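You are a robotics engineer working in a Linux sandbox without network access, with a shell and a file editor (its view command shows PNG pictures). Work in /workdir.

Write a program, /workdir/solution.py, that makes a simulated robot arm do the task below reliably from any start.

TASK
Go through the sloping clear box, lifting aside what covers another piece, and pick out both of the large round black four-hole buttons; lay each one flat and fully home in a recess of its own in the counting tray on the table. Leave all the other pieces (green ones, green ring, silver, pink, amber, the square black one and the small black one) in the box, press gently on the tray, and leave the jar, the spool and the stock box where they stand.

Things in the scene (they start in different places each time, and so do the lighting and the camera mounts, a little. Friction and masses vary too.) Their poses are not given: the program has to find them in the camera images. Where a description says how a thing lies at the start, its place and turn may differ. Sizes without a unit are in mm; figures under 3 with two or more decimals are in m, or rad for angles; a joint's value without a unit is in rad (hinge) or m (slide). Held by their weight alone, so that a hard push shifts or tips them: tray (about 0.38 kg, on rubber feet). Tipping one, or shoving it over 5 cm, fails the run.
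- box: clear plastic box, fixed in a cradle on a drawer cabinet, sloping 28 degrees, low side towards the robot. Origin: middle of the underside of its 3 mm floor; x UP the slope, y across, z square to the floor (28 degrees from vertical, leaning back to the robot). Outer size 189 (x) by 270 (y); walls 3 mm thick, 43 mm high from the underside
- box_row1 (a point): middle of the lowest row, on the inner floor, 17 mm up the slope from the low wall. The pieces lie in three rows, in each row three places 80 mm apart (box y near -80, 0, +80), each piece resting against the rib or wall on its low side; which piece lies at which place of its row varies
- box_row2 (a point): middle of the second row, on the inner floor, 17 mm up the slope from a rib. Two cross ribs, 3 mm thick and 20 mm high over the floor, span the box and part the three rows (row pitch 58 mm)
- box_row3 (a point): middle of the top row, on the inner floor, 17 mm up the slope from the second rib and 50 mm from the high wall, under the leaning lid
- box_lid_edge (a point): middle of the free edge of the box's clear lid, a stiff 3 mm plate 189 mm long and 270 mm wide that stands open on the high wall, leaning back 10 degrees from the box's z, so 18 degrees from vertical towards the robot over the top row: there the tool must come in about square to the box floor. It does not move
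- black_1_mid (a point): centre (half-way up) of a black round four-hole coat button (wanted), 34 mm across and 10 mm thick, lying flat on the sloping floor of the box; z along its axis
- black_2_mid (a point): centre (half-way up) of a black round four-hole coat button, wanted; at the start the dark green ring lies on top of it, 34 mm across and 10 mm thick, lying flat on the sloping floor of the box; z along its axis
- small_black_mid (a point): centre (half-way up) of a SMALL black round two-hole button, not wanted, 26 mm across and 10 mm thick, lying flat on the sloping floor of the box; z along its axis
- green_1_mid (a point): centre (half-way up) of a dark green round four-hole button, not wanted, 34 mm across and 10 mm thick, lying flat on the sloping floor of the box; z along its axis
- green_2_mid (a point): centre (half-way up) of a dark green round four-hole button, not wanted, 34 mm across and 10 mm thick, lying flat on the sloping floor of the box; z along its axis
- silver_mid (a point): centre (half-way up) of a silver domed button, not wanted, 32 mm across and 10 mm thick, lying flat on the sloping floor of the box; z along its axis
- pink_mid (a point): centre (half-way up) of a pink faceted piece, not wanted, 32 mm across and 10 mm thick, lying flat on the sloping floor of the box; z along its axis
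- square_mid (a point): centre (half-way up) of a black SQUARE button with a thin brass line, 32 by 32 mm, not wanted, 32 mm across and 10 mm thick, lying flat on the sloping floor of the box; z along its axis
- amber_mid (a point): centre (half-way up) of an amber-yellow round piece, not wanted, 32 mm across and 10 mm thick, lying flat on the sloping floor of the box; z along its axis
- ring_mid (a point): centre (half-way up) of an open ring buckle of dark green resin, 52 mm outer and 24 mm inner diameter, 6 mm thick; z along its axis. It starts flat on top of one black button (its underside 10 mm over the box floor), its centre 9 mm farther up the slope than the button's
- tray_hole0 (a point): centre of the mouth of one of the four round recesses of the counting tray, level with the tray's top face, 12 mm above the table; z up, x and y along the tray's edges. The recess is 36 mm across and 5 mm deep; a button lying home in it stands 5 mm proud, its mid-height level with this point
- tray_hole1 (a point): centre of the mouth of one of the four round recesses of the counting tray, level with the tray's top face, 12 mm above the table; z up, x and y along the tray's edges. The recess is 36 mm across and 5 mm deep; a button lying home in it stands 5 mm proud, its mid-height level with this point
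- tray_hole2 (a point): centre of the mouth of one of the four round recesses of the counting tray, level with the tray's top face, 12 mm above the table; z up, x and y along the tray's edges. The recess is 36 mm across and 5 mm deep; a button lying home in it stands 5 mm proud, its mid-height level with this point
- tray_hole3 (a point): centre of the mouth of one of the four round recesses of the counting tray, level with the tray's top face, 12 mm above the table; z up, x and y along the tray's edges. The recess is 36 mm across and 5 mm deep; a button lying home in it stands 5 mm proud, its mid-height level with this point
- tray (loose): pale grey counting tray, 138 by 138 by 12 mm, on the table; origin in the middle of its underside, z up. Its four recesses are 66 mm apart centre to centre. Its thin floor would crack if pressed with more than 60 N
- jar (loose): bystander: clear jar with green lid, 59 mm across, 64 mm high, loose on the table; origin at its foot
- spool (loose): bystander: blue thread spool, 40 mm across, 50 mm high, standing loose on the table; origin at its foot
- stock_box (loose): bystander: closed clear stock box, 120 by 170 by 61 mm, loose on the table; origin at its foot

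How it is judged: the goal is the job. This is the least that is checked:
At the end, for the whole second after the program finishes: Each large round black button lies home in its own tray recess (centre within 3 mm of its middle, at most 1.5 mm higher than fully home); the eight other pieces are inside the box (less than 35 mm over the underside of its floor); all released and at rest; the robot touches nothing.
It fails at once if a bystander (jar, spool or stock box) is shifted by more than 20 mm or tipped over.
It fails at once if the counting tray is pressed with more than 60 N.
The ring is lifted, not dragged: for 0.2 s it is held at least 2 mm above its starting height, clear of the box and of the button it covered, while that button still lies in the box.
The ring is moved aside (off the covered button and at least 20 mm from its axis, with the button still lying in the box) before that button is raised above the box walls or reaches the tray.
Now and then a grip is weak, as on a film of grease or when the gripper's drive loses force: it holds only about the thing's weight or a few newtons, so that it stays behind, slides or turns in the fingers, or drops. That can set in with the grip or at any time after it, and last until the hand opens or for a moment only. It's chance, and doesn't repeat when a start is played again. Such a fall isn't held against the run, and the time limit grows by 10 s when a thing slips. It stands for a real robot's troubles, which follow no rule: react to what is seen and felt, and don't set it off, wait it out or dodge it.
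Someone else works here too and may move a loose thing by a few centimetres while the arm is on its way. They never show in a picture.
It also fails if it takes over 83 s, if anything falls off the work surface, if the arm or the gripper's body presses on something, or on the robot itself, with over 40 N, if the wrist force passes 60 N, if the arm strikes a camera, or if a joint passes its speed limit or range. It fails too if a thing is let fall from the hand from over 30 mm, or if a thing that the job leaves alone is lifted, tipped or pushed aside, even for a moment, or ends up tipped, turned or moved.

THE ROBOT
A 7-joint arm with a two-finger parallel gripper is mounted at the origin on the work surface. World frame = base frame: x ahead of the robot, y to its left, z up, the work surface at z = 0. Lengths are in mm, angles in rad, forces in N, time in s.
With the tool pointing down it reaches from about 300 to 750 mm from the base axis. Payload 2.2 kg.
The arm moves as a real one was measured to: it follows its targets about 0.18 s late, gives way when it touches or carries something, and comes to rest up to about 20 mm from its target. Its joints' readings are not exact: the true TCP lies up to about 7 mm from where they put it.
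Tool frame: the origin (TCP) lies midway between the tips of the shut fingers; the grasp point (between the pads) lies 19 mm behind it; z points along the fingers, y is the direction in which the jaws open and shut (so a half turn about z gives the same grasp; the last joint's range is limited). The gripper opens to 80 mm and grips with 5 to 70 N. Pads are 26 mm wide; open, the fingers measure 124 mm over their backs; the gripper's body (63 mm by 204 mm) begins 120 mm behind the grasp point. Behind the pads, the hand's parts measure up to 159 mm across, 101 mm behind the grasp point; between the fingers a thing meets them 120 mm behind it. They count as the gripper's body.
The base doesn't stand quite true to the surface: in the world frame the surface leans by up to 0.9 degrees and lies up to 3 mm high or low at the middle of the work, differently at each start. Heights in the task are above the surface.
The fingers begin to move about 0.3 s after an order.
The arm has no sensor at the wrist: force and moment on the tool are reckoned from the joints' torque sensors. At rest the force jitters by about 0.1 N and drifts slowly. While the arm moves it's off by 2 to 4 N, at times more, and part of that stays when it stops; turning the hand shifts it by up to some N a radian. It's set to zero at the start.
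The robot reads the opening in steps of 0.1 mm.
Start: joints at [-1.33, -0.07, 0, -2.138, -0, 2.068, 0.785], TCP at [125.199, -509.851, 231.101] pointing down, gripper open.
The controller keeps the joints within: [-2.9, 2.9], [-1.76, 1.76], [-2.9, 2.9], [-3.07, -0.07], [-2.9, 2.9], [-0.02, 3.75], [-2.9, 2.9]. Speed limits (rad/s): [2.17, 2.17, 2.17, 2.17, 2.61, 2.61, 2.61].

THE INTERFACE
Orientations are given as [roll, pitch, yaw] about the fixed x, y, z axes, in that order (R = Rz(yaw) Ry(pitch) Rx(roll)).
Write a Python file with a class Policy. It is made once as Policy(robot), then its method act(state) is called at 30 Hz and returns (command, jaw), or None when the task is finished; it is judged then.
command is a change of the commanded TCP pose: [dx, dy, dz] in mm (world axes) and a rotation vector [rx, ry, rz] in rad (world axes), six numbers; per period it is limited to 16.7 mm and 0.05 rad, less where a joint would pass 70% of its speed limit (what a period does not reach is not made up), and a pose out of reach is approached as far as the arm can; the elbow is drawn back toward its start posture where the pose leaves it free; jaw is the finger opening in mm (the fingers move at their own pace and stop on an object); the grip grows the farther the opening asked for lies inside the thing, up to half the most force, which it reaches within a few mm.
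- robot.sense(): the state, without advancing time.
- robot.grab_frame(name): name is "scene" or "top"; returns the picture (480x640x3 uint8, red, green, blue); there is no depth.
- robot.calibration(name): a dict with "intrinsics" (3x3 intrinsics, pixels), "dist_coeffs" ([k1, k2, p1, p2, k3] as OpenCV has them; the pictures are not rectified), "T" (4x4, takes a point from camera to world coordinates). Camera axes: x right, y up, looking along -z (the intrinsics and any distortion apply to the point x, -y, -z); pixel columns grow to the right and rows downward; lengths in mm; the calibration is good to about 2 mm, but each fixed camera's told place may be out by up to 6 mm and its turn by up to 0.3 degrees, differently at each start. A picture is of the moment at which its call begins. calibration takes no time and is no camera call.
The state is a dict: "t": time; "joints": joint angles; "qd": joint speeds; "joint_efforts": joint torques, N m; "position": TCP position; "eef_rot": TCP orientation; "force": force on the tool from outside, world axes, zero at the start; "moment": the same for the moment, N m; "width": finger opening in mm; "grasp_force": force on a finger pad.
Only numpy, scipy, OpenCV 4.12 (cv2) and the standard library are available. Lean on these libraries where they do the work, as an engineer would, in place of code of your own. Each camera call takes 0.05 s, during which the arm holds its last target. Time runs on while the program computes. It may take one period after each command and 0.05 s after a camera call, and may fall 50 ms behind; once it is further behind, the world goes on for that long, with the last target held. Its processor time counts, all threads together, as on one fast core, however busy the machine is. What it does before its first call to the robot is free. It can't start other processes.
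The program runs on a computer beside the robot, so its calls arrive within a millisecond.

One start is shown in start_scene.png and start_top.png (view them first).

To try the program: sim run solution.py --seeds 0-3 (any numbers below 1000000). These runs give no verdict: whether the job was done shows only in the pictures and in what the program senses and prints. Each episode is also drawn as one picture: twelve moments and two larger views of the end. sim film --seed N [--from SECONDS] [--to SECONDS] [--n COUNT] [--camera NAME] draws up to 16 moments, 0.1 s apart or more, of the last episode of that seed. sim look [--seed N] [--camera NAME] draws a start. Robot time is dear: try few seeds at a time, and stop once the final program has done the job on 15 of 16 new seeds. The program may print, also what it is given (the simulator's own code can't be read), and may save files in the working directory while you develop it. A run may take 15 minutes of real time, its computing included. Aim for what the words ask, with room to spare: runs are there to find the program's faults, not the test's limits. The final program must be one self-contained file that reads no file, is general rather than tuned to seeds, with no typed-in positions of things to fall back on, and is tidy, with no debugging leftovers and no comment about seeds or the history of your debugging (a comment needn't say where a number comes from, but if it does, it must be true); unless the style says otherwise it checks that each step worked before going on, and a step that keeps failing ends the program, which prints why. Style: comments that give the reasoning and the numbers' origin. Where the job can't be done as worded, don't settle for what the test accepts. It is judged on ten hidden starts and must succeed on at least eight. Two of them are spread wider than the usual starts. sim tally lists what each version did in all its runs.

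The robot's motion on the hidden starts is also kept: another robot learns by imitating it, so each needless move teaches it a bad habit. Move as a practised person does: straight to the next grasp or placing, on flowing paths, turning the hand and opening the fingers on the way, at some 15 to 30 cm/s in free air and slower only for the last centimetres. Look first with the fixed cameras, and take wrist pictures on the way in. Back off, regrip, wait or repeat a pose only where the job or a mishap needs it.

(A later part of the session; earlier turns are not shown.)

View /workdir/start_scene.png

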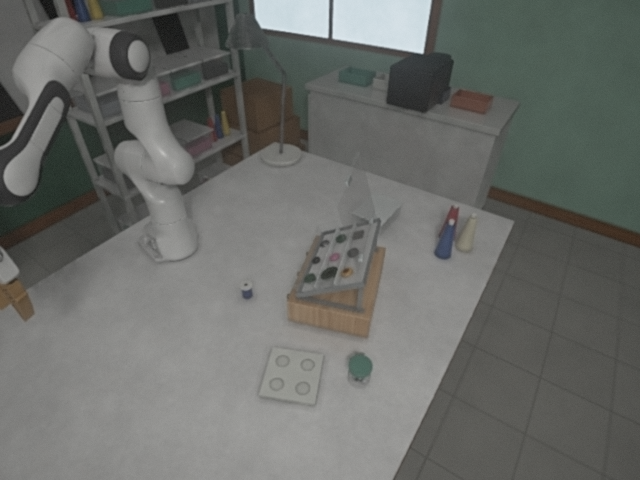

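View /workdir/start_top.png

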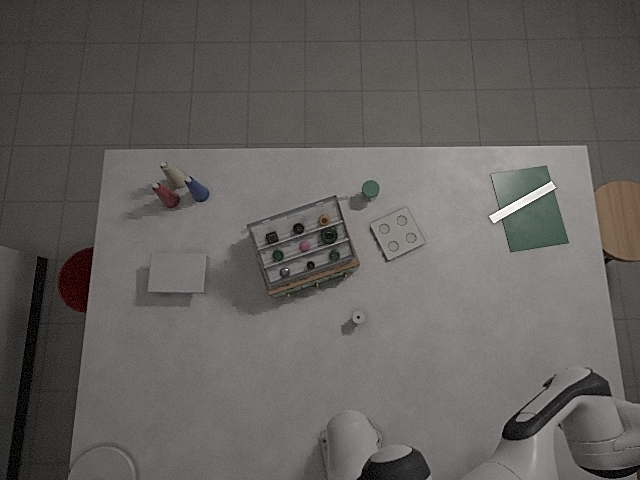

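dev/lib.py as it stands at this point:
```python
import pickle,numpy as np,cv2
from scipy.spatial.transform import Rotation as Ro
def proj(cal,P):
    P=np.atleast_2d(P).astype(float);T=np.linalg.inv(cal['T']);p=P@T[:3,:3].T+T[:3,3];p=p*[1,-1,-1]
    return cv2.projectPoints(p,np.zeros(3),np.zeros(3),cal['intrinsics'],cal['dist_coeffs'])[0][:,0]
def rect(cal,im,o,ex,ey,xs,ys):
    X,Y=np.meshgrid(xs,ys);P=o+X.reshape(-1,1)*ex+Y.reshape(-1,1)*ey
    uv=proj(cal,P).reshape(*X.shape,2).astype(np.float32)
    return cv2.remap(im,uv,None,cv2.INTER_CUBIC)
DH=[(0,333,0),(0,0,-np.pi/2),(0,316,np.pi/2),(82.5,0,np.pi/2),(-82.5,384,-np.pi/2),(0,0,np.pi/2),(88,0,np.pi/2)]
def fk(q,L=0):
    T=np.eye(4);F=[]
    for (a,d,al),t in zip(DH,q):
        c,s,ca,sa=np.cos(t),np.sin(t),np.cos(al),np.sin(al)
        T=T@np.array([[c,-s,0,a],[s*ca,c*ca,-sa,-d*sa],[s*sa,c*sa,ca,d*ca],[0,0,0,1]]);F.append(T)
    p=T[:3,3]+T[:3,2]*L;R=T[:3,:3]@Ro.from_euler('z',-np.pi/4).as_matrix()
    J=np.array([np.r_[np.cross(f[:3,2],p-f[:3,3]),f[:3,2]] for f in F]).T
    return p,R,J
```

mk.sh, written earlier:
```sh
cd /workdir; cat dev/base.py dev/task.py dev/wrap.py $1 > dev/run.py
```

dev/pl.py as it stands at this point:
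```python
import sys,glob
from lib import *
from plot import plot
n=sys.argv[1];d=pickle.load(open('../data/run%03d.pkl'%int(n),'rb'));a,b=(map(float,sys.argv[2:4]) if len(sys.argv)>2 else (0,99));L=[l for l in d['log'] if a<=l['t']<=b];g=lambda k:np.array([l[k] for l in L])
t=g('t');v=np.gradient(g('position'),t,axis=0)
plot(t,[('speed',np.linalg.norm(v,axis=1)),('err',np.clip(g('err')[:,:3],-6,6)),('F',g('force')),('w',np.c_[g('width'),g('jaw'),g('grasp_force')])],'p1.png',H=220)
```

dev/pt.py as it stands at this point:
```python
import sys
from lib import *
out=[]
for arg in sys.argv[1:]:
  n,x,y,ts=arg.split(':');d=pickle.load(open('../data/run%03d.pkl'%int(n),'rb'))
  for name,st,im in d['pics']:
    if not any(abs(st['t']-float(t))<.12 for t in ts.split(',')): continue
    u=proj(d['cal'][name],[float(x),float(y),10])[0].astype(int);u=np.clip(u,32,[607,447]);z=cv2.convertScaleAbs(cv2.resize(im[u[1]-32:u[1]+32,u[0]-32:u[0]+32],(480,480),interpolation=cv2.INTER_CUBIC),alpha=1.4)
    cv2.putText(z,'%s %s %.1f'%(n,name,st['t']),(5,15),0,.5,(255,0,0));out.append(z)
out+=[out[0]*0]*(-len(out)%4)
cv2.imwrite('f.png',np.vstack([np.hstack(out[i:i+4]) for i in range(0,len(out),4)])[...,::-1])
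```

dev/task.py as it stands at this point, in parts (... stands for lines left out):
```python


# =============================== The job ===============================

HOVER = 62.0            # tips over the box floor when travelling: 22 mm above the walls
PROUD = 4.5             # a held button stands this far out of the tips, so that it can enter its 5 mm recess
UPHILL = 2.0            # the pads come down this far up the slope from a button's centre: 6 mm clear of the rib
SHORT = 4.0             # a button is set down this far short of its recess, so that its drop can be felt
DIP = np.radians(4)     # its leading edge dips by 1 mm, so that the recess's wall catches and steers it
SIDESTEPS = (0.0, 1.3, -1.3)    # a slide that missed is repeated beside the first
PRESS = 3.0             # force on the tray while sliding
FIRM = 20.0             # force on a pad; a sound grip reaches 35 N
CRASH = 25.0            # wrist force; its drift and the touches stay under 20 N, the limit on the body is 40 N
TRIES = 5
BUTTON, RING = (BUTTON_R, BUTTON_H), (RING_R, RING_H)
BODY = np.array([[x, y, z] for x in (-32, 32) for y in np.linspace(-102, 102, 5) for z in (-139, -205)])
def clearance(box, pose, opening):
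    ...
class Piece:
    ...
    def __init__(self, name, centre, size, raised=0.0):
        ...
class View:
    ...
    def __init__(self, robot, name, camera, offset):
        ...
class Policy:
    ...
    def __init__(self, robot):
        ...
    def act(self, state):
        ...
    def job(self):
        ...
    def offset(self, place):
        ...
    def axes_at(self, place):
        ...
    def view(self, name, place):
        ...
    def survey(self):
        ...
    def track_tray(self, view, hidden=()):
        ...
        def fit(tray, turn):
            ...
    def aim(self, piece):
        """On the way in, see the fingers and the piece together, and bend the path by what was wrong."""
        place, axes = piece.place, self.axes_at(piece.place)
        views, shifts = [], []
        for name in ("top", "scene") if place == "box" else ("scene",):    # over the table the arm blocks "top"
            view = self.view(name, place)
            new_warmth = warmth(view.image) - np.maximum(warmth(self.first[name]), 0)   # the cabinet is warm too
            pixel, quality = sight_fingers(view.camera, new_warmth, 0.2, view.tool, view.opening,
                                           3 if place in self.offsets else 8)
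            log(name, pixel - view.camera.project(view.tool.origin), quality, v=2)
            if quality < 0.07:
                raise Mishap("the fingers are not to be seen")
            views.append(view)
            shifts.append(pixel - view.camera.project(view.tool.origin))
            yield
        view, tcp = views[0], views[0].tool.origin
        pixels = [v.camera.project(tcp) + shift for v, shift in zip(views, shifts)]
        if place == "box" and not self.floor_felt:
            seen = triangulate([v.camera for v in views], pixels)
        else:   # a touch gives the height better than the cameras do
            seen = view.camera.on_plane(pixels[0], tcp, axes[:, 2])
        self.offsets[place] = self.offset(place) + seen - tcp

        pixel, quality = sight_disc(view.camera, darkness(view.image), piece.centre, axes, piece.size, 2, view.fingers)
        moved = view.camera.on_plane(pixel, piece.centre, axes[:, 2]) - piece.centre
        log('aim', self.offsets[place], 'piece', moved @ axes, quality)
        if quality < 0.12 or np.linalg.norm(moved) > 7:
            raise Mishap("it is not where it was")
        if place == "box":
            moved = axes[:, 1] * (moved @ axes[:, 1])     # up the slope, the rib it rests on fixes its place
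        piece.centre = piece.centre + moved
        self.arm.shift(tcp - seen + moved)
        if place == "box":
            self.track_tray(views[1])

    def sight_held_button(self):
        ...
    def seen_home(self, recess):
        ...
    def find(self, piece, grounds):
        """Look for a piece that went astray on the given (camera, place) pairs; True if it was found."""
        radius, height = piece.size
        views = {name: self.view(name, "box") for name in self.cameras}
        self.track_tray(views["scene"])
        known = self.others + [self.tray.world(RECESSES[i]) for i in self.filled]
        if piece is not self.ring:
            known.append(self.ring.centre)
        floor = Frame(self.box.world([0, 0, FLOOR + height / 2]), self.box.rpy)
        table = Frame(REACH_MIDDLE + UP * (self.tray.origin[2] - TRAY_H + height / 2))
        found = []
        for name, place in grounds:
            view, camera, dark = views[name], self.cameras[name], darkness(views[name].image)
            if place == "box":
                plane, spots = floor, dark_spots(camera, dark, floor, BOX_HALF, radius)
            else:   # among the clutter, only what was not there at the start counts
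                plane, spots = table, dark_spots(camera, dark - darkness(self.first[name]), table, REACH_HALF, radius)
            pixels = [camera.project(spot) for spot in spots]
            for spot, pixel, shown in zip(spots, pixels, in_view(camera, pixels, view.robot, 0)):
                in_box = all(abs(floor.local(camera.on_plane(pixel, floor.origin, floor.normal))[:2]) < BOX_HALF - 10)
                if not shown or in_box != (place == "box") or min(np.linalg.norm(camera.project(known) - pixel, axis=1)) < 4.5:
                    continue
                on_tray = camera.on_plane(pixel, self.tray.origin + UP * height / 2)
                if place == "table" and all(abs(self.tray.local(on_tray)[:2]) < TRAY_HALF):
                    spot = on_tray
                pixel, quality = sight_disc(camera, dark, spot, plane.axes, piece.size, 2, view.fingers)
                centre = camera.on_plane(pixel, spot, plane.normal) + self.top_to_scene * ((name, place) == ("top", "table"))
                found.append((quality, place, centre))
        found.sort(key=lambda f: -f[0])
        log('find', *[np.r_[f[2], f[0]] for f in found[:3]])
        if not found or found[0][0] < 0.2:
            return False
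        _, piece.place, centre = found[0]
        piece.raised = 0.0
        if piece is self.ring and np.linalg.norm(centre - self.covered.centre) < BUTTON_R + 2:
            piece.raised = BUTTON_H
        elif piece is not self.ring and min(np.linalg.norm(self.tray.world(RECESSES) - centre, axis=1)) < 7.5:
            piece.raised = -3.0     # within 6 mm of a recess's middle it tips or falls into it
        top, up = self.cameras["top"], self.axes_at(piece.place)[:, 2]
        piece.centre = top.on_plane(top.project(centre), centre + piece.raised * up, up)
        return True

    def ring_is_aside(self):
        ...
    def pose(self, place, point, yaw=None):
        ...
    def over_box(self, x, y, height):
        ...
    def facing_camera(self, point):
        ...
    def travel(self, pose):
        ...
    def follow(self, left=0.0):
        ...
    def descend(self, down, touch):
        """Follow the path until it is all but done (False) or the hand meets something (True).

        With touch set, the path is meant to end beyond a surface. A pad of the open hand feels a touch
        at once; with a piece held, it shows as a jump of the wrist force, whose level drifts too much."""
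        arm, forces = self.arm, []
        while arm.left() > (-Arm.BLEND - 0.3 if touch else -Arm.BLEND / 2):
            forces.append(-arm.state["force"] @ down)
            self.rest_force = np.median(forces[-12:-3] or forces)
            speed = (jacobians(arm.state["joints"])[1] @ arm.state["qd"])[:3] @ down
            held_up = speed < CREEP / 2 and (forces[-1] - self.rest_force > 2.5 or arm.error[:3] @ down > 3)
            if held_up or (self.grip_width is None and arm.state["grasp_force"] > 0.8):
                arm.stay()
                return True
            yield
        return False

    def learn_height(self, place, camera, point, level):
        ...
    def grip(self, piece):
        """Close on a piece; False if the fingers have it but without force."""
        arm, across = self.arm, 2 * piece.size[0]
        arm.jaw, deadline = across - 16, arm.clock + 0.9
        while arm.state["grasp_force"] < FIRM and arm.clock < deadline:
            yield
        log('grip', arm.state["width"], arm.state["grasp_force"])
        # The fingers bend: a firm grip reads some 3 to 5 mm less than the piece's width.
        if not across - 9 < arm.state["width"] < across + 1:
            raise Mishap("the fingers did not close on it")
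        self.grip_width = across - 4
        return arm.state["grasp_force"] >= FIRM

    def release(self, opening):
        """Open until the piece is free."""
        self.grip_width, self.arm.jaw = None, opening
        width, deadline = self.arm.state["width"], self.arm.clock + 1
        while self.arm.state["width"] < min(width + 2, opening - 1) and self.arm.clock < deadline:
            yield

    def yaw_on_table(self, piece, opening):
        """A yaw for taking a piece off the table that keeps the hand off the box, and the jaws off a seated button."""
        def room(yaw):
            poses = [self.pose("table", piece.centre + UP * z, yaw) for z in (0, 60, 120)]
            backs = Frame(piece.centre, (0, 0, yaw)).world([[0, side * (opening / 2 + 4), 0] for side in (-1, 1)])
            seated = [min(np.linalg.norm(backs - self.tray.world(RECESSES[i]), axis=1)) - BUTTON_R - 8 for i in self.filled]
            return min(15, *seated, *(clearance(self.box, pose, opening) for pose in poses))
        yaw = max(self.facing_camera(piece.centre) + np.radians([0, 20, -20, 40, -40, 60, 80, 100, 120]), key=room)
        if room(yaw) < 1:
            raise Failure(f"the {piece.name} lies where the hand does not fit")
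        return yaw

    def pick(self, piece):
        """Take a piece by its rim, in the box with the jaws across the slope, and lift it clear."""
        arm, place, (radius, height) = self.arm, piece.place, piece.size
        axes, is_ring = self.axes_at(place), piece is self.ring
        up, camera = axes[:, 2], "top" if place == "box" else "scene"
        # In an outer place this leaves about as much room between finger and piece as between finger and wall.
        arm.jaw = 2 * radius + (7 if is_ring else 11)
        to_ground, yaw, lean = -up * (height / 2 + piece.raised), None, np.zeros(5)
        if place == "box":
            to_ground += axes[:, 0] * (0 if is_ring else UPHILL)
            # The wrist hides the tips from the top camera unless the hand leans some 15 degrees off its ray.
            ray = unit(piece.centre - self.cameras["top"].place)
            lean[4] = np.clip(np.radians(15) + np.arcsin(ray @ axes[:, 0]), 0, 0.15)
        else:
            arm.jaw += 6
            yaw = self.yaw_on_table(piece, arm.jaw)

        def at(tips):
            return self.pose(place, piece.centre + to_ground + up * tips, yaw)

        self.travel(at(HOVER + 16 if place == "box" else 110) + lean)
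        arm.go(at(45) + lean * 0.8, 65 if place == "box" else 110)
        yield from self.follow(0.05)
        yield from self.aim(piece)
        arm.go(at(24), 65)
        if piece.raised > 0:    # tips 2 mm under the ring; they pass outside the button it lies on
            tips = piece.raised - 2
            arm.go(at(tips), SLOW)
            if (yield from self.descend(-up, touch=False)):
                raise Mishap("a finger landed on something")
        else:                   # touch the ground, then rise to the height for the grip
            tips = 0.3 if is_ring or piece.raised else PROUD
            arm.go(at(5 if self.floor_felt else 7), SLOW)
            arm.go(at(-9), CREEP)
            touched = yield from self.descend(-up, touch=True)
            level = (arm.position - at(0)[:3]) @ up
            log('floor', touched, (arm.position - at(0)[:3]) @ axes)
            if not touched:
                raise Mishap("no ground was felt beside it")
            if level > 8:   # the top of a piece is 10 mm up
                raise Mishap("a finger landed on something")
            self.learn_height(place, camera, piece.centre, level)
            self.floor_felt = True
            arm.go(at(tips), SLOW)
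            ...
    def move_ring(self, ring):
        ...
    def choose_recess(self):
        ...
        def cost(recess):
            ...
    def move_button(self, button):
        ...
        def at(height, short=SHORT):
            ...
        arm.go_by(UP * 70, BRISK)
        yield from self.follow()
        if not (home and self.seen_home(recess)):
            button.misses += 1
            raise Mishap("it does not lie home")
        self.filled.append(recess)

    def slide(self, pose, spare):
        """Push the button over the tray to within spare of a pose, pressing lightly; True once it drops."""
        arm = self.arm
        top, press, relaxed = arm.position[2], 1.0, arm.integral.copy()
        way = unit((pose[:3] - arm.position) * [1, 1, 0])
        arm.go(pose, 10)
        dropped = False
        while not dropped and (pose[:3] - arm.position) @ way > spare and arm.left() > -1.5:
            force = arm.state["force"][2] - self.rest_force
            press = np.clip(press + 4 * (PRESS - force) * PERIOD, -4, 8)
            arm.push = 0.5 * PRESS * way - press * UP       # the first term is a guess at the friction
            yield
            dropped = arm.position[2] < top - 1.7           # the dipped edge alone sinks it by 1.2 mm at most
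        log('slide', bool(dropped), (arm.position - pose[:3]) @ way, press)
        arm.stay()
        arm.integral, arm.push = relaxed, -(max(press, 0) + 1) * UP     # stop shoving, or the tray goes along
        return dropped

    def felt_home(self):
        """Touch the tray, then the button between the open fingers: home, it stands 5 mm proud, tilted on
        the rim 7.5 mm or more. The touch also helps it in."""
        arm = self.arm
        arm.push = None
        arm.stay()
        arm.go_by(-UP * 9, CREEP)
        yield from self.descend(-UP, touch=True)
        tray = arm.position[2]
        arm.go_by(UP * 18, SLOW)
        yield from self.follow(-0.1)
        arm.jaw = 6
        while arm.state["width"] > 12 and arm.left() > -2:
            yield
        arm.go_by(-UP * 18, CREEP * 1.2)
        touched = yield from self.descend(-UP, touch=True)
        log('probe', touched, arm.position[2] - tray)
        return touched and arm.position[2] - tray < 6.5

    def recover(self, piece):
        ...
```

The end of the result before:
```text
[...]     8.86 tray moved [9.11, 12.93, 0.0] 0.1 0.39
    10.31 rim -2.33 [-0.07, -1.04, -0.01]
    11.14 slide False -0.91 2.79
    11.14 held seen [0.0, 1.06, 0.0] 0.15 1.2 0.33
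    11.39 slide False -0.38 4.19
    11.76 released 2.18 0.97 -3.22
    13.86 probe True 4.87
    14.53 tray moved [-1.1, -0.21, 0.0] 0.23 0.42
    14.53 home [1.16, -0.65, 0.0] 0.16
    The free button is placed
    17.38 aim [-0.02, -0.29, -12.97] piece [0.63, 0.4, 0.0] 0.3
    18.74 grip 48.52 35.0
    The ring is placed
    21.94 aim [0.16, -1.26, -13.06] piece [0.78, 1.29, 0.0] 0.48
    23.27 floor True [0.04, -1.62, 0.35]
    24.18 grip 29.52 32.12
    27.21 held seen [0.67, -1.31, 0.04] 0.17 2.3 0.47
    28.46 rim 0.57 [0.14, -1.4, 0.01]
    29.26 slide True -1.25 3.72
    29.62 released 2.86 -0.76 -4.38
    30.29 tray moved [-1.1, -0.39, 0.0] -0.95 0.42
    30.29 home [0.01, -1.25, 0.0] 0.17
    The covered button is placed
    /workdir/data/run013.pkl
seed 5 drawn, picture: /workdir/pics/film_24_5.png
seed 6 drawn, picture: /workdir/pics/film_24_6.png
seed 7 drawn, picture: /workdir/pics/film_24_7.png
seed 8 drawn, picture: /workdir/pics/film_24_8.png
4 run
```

```bash
cd /workdir/dev; python3 pl.py 14 14 24; python3 pt.py 14:640:200:3.7,14.65,19.5,20.2,23.8 >/dev/null; cat > pb.py <<'E'
import sys
from lib import *
out=[]
for arg in sys.argv[1:]:
  n,ts=arg.split(':');d=pickle.load(open('../data/run%03d.pkl'%int(n),'rb'))
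  for name,st,im in d['pics']:
    if not any(abs(st['t']-float(t))<.2 for t in ts.split(',')): continue
    u=proj(d['cal'][name],[600,150,150])[0].astype(int);z=cv2.convertScaleAbs(cv2.resize(im[u[1]-60:u[1]+60,u[0]-60:u[0]+60],(480,480),interpolation=cv2.INTER_CUBIC),alpha=1.4)
    cv2.putText(z,'%s %s %.1f'%(n,name,st['t']),(5,15),0,.5,(255,0,0));out.append(z)
out+=[out[0]*0]*(-len(out)%4)
cv2.imwrite('f.png',np.vstack([np.hstack(out[i:i+4]) for i in range(0,len(out),4)])[...,::-1])
E
python3 pb.py 14:14.65,19.5,20.2,23.8
```

View /workdir/dev/p1.png

View /workdir/dev/f.png

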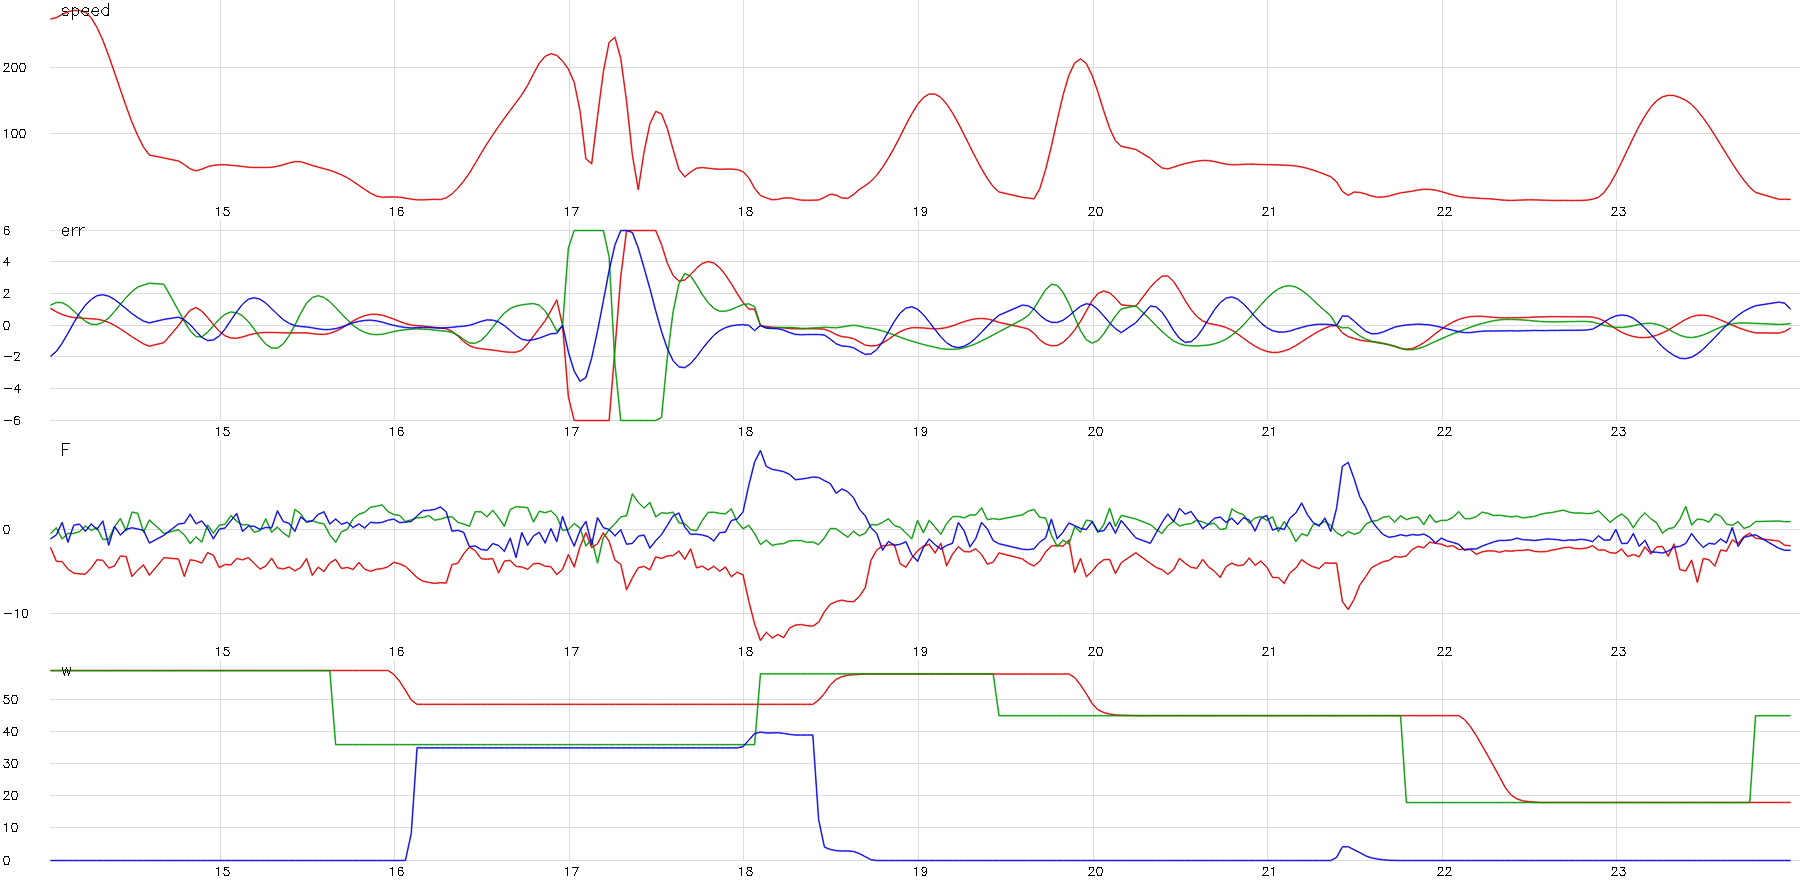

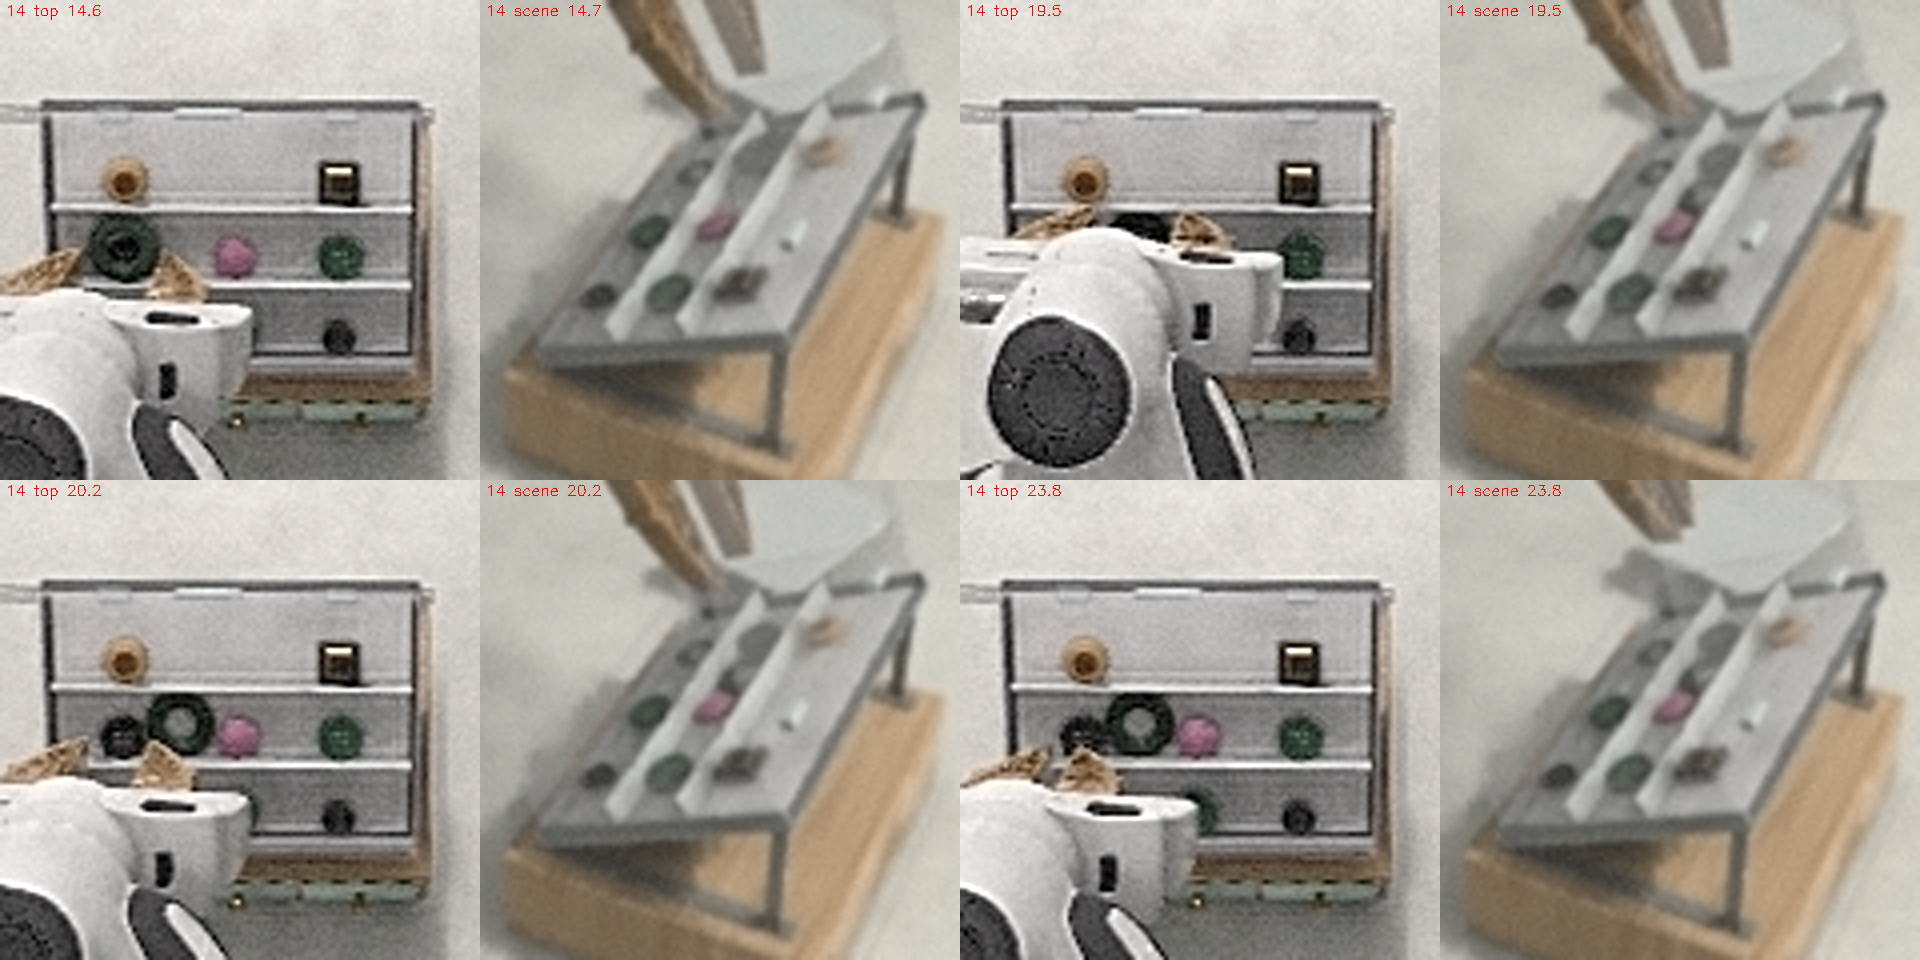

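```bash
cd /workdir/dev; python3 - <<'E'
def rep(s,a,b,n=1):
    assert s.count(a)>=1,a
    return s.replace(a,b)
s=open('task.py').read()
s=rep(s,'''            speed = (jacobians(arm.state["joints"])[1] @ arm.state["qd"])[:3] @ down
            held_up = speed < CREEP / 2 and (forces[-1] - self.rest_force > 2.5 or arm.error[:3] @ down > 3)
''','''            velocity = (jacobians(arm.state["joints"])[1] @ arm.state["qd"])[:3]
            stalled = velocity @ down < CREEP / 2 and np.linalg.norm(velocity) < CREEP     # at speed the force jitters
            held_up = stalled and (forces[-1] - self.rest_force > 2.5 or arm.error[:3] @ down > 3)
''')
a=s.index('    def slide(');b=s.index('    def felt_home')
s=s[:a]+'''    def slide(self, pose, spare):
        """Push the button over the tray to within spare of a pose on the rim's level; True once it drops."""
        arm = self.arm
        press, relaxed = 1.0, arm.integral.copy()
        way = unit((pose[:3] - arm.position) * [1, 1, 0])

        def dropped():      # the dipped edge alone sinks it by 1.2 mm at most
            return arm.position[2] < pose[2] - 1.7

        arm.go(pose, 10)
        while not dropped() and (pose[:3] - arm.position) @ way > spare and arm.left() > -1.5:
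            force = arm.state["force"][2] - self.rest_force
            press = np.clip(press + 4 * (PRESS - force) * PERIOD, -4, 8)
            arm.push = 0.5 * PRESS * way - press * UP       # the first term is a guess at the friction
            yield
        # Stop shoving, or the tray goes along; a button caught on the wall now slips down it.
        arm.stay()
        arm.integral, arm.push = relaxed, -(max(press, 0) + (1 if dropped() else PRESS)) * UP
        while not dropped() and arm.left() > -0.6:
            yield
        log('slide', bool(dropped()), (arm.position - pose[:3]) @ way, press)
        return dropped()

'''+s[b:]
s=rep(s,"SHORT = 4.0 ","SHORT = 3.5 ")
s=rep(s,'''            if level > 8:   # the top of a piece is 10 mm up
''','''            if level > (4 if place == "box" and self.floor_felt else 8):    # the top of a piece is 6 or 10 mm up
''')
s=rep(s,"            self.floor_felt = True\n","            self.floor_felt |= place == \"box\"\n")
s=rep(s,"arm.go(at(5 if self.floor_felt else 7), SLOW)","arm.go(at(4 if place == \"box\" and self.floor_felt else 8), SLOW)")
s=rep(s,"3 if place in self.offsets else 8)","3 if place == \"box\" and self.floor_felt else 8)")
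s=rep(s,'''            raise Mishap("the fingers did not close on it")''','''            self.floor_felt = False     # the last touch may have been on something else
            raise Mishap("the fingers did not close on it")''')
s=rep(s,'''        # In an outer place this leaves about as much room between finger and piece as between finger and wall.
        arm.jaw = 2 * radius + (7 if is_ring else 11)
''','')
s=rep(s,'''            to_ground += axes[:, 0] * (0 if is_ring else UPHILL)
''','''            right, left = self.finger_gaps(piece)
            arm.jaw = 2 * (radius - PAD_GAP) + right + left
            to_ground += axes @ [0 if is_ring else UPHILL, (left - right) / 2, 0]
''')
s=rep(s,"            arm.jaw += 6\n","            arm.jaw = 2 * radius + 16\n")
s=rep(s,'''    def yaw_on_table(''','''    def finger_gaps(self, piece):
        """How far from a piece in the box the tips come down, on its -y and +y side: 6.5 mm, or midway
        between it and a wall or a neighbour, allowing for the finger's thickness at their height."""
        x, y, _ = self.box.local(piece.centre)
        neighbours = [(centre, BUTTON_R) for centre in self.others]
        if piece is not self.ring:
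            neighbours.append((self.ring.centre, RING_R))
        gaps = []
        for side in (-1, 1):
            limits = [BOX_HALF[1] - 3 - side * y - np.interp(WALL_TOP - FLOOR - piece.raised, *FINGER.T)]
            for centre, radius in neighbours:
                nx, ny, _ = self.box.local(centre)
                if abs(nx - x) < 30 and side * (ny - y) > 0:
                    limits.append(side * (ny - y) - radius - np.interp(BUTTON_H, *FINGER.T))
            gaps.append(np.clip((min(limits) - piece.size[0]) / 2, 2, 6.5))
        return gaps

    def yaw_on_table(''')
s=rep(s,"in_view(camera, pixels, view.robot, 0)","in_view(camera, pixels, view.robot, 2)")
s=rep(s,"found[0][0] < 0.2:","found[0][0] < 0.24:")
open('task.py','w').write(s)
E
sh mk.sh; cd ..; sim run dev/run.py --seeds 7-12 | grep -v "aim \|is placed\|grip 29\|grip 48"
```

```text
seed 7: ran (29.53 s, 0.13 s of it while the program computed)
  peaks (forces smoothed over 0.04 s; joint_speed as a share of its limit): {'wrist_N': 8.14, 'joint_speed': 0.43}
  printed:
    0.00 survey [605.52, 159.99, 151.58] [-0.05, -28.36, 5.54] [41.5, 0.12, 8.0] [-7.5, 80.28, 16.0] tray [573.34, -200.3, 14.14] [-0.86, -0.71, -0.0] 0.67 0.39
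    5.11 floor True [-0.14, -0.31, 2.7]
    8.71 held seen [-5.64, -1.21, -0.43] 0.21 1.8 0.43
    10.36 rim -4.72 [-0.06, -0.76, -0.0]
    11.09 slide True -1.0 3.76
    11.46 released 2.98 0.42 -3.31
    12.12 tray moved [-1.17, 0.36, 0.0] 0.22 0.38
    12.12 home [0.6, -0.34, 0.0] 0.17
    20.71 floor True [-0.13, 0.31, 0.59]
    24.61 held seen [-0.0, -0.0, -0.0] 0.21 1.2 0.41
    25.86 rim 1.51 [-1.24, -2.59, -0.09]
    26.52 slide True -0.98 3.71
    26.89 released 2.43 1.23 -4.43
    27.59 tray moved [-0.88, 0.32, 0.0] -0.19 0.38
    27.59 home [-0.69, 0.09, 0.0] 0.17
    /workdir/data/run015.pkl
seed 8: ran (30.02 s, 0.12 s of it while the program computed)
  peaks (forces smoothed over 0.04 s; joint_speed as a share of its limit): {'wrist_N': 8.06, 'joint_speed': 0.63}; upsets: ['tray was moved 16 mm at 8.0 s']
  printed:
    0.00 survey [591.87, 166.9, 136.63] [0.0, -28.13, 20.26] [41.5, 1.42, 8.0] [-7.5, 79.27, 16.0] tray [556.23, -244.29, 3.19] [2.11, 2.4, -0.0] 0.63 0.39
    5.04 floor True [-0.25, 0.12, 3.23]
    8.84 held seen [-4.61, -2.46, -0.36] 0.16 1.6 0.5
    8.84 tray moved [9.41, 12.8, 0.0] -0.12 0.39
    10.26 rim -2.06 [-0.31, -0.97, -0.02]
    11.16 slide True 0.25 1.9
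    11.53 released 3.79 -0.08 -3.64
    12.19 tray moved [-0.7, -0.27, 0.0] 0.32 0.43
    12.19 home [-0.21, -0.92, 0.0] 0.19
    20.98 floor True [0.11, -1.95, -0.12]
    24.91 held seen [0.67, -0.21, 0.05] 0.18 2.8 0.47
    26.26 rim -0.6 [0.48, -1.27, 0.03]
    27.02 slide True -0.83 4.66
    27.39 released 3.02 -0.08 -3.82
    28.09 tray moved [-1.7, -0.13, 0.0] -0.89 0.43
    28.09 home [0.02, -1.96, 0.0] 0.19
    /workdir/data/run016.pkl
seed 9: ran (31.2 s, 0.08 s of it while the program computed)
  peaks (forces smoothed over 0.04 s; joint_speed as a share of its limit): {'wrist_N': 10.45, 'joint_speed': 0.35}; upsets: ['tray was moved 22 mm at 8.5 s']
  printed:
    0.00 survey [623.24, 115.39, 149.03] [0.02, -28.3, 19.7] [41.5, 80.25, 8.0] [-7.5, 0.57, 16.0] tray [410.31, -322.39, 14.34] [0.79, 0.92, 0.0] 0.62 0.46
    5.28 floor True [0.02, 0.03, 1.16]
    9.12 held seen [-1.63, -4.63, -0.12] 0.2 2.0 0.39
    9.12 tray moved [-19.05, -10.75, 0.0] 0.1 0.46
    10.57 rim 2.48 [0.5, -0.62, 0.03]
    11.93 slide True -1.3 3.62
    12.30 released 2.66 0.42 -2.19
    12.97 tray moved [-0.72, 0.39, 0.0] -0.02 0.45
    12.97 home [-0.32, -0.23, 0.0] 0.19
    21.25 floor True [0.11, 1.46, 0.84]
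    24.95 held seen [1.28, -0.1, 0.09] 0.2 2.9 0.43
    26.23 rim 0.63 [0.35, -0.32, 0.02]
    27.60 slide False -0.98 1.53
    27.60 held seen [-2.54, 1.2, -0.18] 0.19 3.0 0.3
    28.25 slide True -0.98 5.49
    28.62 released 0.85 -0.1 -3.95
    29.32 tray moved [0.14, 0.65, 0.0] 0.21 0.46
    29.32 home [0.52, 0.37, 0.0] 0.19
    /workdir/data/run017.pkl
seed 10: ran (29.18 s, 0.15 s of it while the program computed)
  peaks (forces smoothed over 0.04 s; joint_speed as a share of its limit): {'wrist_N': 8.52, 'joint_speed': 0.46}
  printed:
    0.00 survey [629.99, 112.33, 147.22] [-0.04, -28.0, 3.75] [41.5, -80.56, 8.0] [-7.5, 78.49, 16.0] tray [512.62, -366.53, 5.97] [-0.95, -0.9, 0.0] 0.56 0.47
    4.89 floor True [0.0, 0.09, 1.72]
    8.26 held seen [-1.33, -2.68, -0.1] 0.13 2.1 0.36
    9.41 rim 3.8 [0.26, -0.44, 0.02]
    10.14 slide True -1.42 3.65
    10.51 released 2.21 0.01 -3.48
    11.18 tray moved [-0.55, 0.08, 0.0] 0.02 0.49
    11.18 home [-0.1, 0.26, 0.0] 0.16
    20.16 floor True [-0.28, 1.07, 1.31]
    24.16 held seen [0.63, 0.53, 0.04] 0.14 2.0 0.33
    25.44 rim -0.46 [0.33, 0.03, 0.02]
    26.18 slide True -2.24 2.63
    26.54 released 1.12 0.86 -3.04
    27.24 home [-0.03, -0.91, 0.0] 0.14
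    /workdir/data/run015.pkl
seed 11: ran (36.08 s, 0.12 s of it while the program computed)
  peaks (forces smoothed over 0.04 s; joint_speed as a share of its limit): {'wrist_N': 10.83, 'joint_speed': 0.4}
  printed:
    0.00 survey [568.47, 129.15, 141.22] [-0.17, -28.04, 0.96] [41.5, 80.63, 8.0] [-7.5, -80.38, 16.0] tray [367.43, -353.55, 4.2] [1.27, 1.58, -0.0] 0.62 0.51
    5.34 floor True [0.05, 0.0, -0.15]
    9.44 held seen [1.0, -0.38, 0.07] 0.21 2.5 0.42
    10.99 rim -3.19 [0.79, -0.34, 0.06]
    10.99 held seen [-1.45, 1.19, -0.12] 0.21 0.5 0.33
    12.31 slide False 0.74 0.96
    12.68 released 0.09 0.54 -0.45
    14.71 probe True 6.05
    15.38 tray moved [-0.43, -3.39, 0.0] 1.35 0.54
    15.38 home [0.84, 0.64, 0.0] 0.14
    19.12 grip 45.74 33.84
    The ring: the grip is weak
    The ring: it slipped out of the fingers
    20.56 find [557.25, 50.8, 141.6, 0.28] [584.2, 42.48, 155.91, 0.15]
    22.66 grip 46.83 25.46
    27.66 floor True [-0.03, -0.09, -0.17]
    28.56 grip 26.02 33.83
    30.96 held seen [1.17, -1.56, 0.09] 0.22 1.6 0.45
    32.11 rim 3.68 [0.08, 0.0, 0.01]
    33.08 slide True -0.26 3.22
    33.44 released 3.44 -0.6 -2.68
    34.14 tray moved [-0.68, -0.24, 0.0] 0.14 0.54
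    34.14 home [0.28, 0.79, 0.0] 0.19
    /workdir/data/run019.pkl
seed 12: ran (29.05 s, 0.08 s of it while the program computed)
  peaks (forces smoothed over 0.04 s; joint_speed as a share of its limit): {'wrist_N': 8.34, 'joint_speed': 0.41}
  printed:
    0.00 survey [582.9, 172.73, 137.7] [-0.02, -28.0, 4.29] [41.5, 0.53, 8.0] [-7.5, 81.44, 16.0] tray [464.16, -225.66, 1.82] [0.81, 1.11, -0.0] 0.65 0.39
    5.12 floor True [-0.33, 0.72, 2.2]
    8.58 held seen [-5.43, 0.71, -0.39] 0.31 3.7 0.47
    9.93 rim -0.45 [0.1, -0.6, 0.01]
    10.73 slide True 0.08 3.52
    11.10 released 3.98 -0.53 -3.43
    11.77 home [0.1, 0.49, 0.0] 0.22
    20.28 floor True [-0.04, -0.14, -0.83]
    23.95 held seen [0.54, 0.66, 0.04] 0.3 2.4 0.52
    25.23 rim 0.38 [0.21, -0.48, 0.01]
    26.10 slide True -0.45 1.77
    26.47 released 3.06 -0.28 -3.02
    27.17 home [-0.71, 0.84, 0.0] 0.24
    /workdir/data/run018.pkl
seed 7 drawn, picture: /workdir/pics/film_30_7.png
seed 8 drawn, picture: /workdir/pics/film_30_8.png
seed 9 drawn, picture: /workdir/pics/film_30_9.png
seed 10 drawn, picture: /workdir/pics/film_30_10.png
seed 11 drawn, picture: /workdir/pics/film_30_11.png
seed 12 drawn, picture: /workdir/pics/film_30_12.png
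6 run
```

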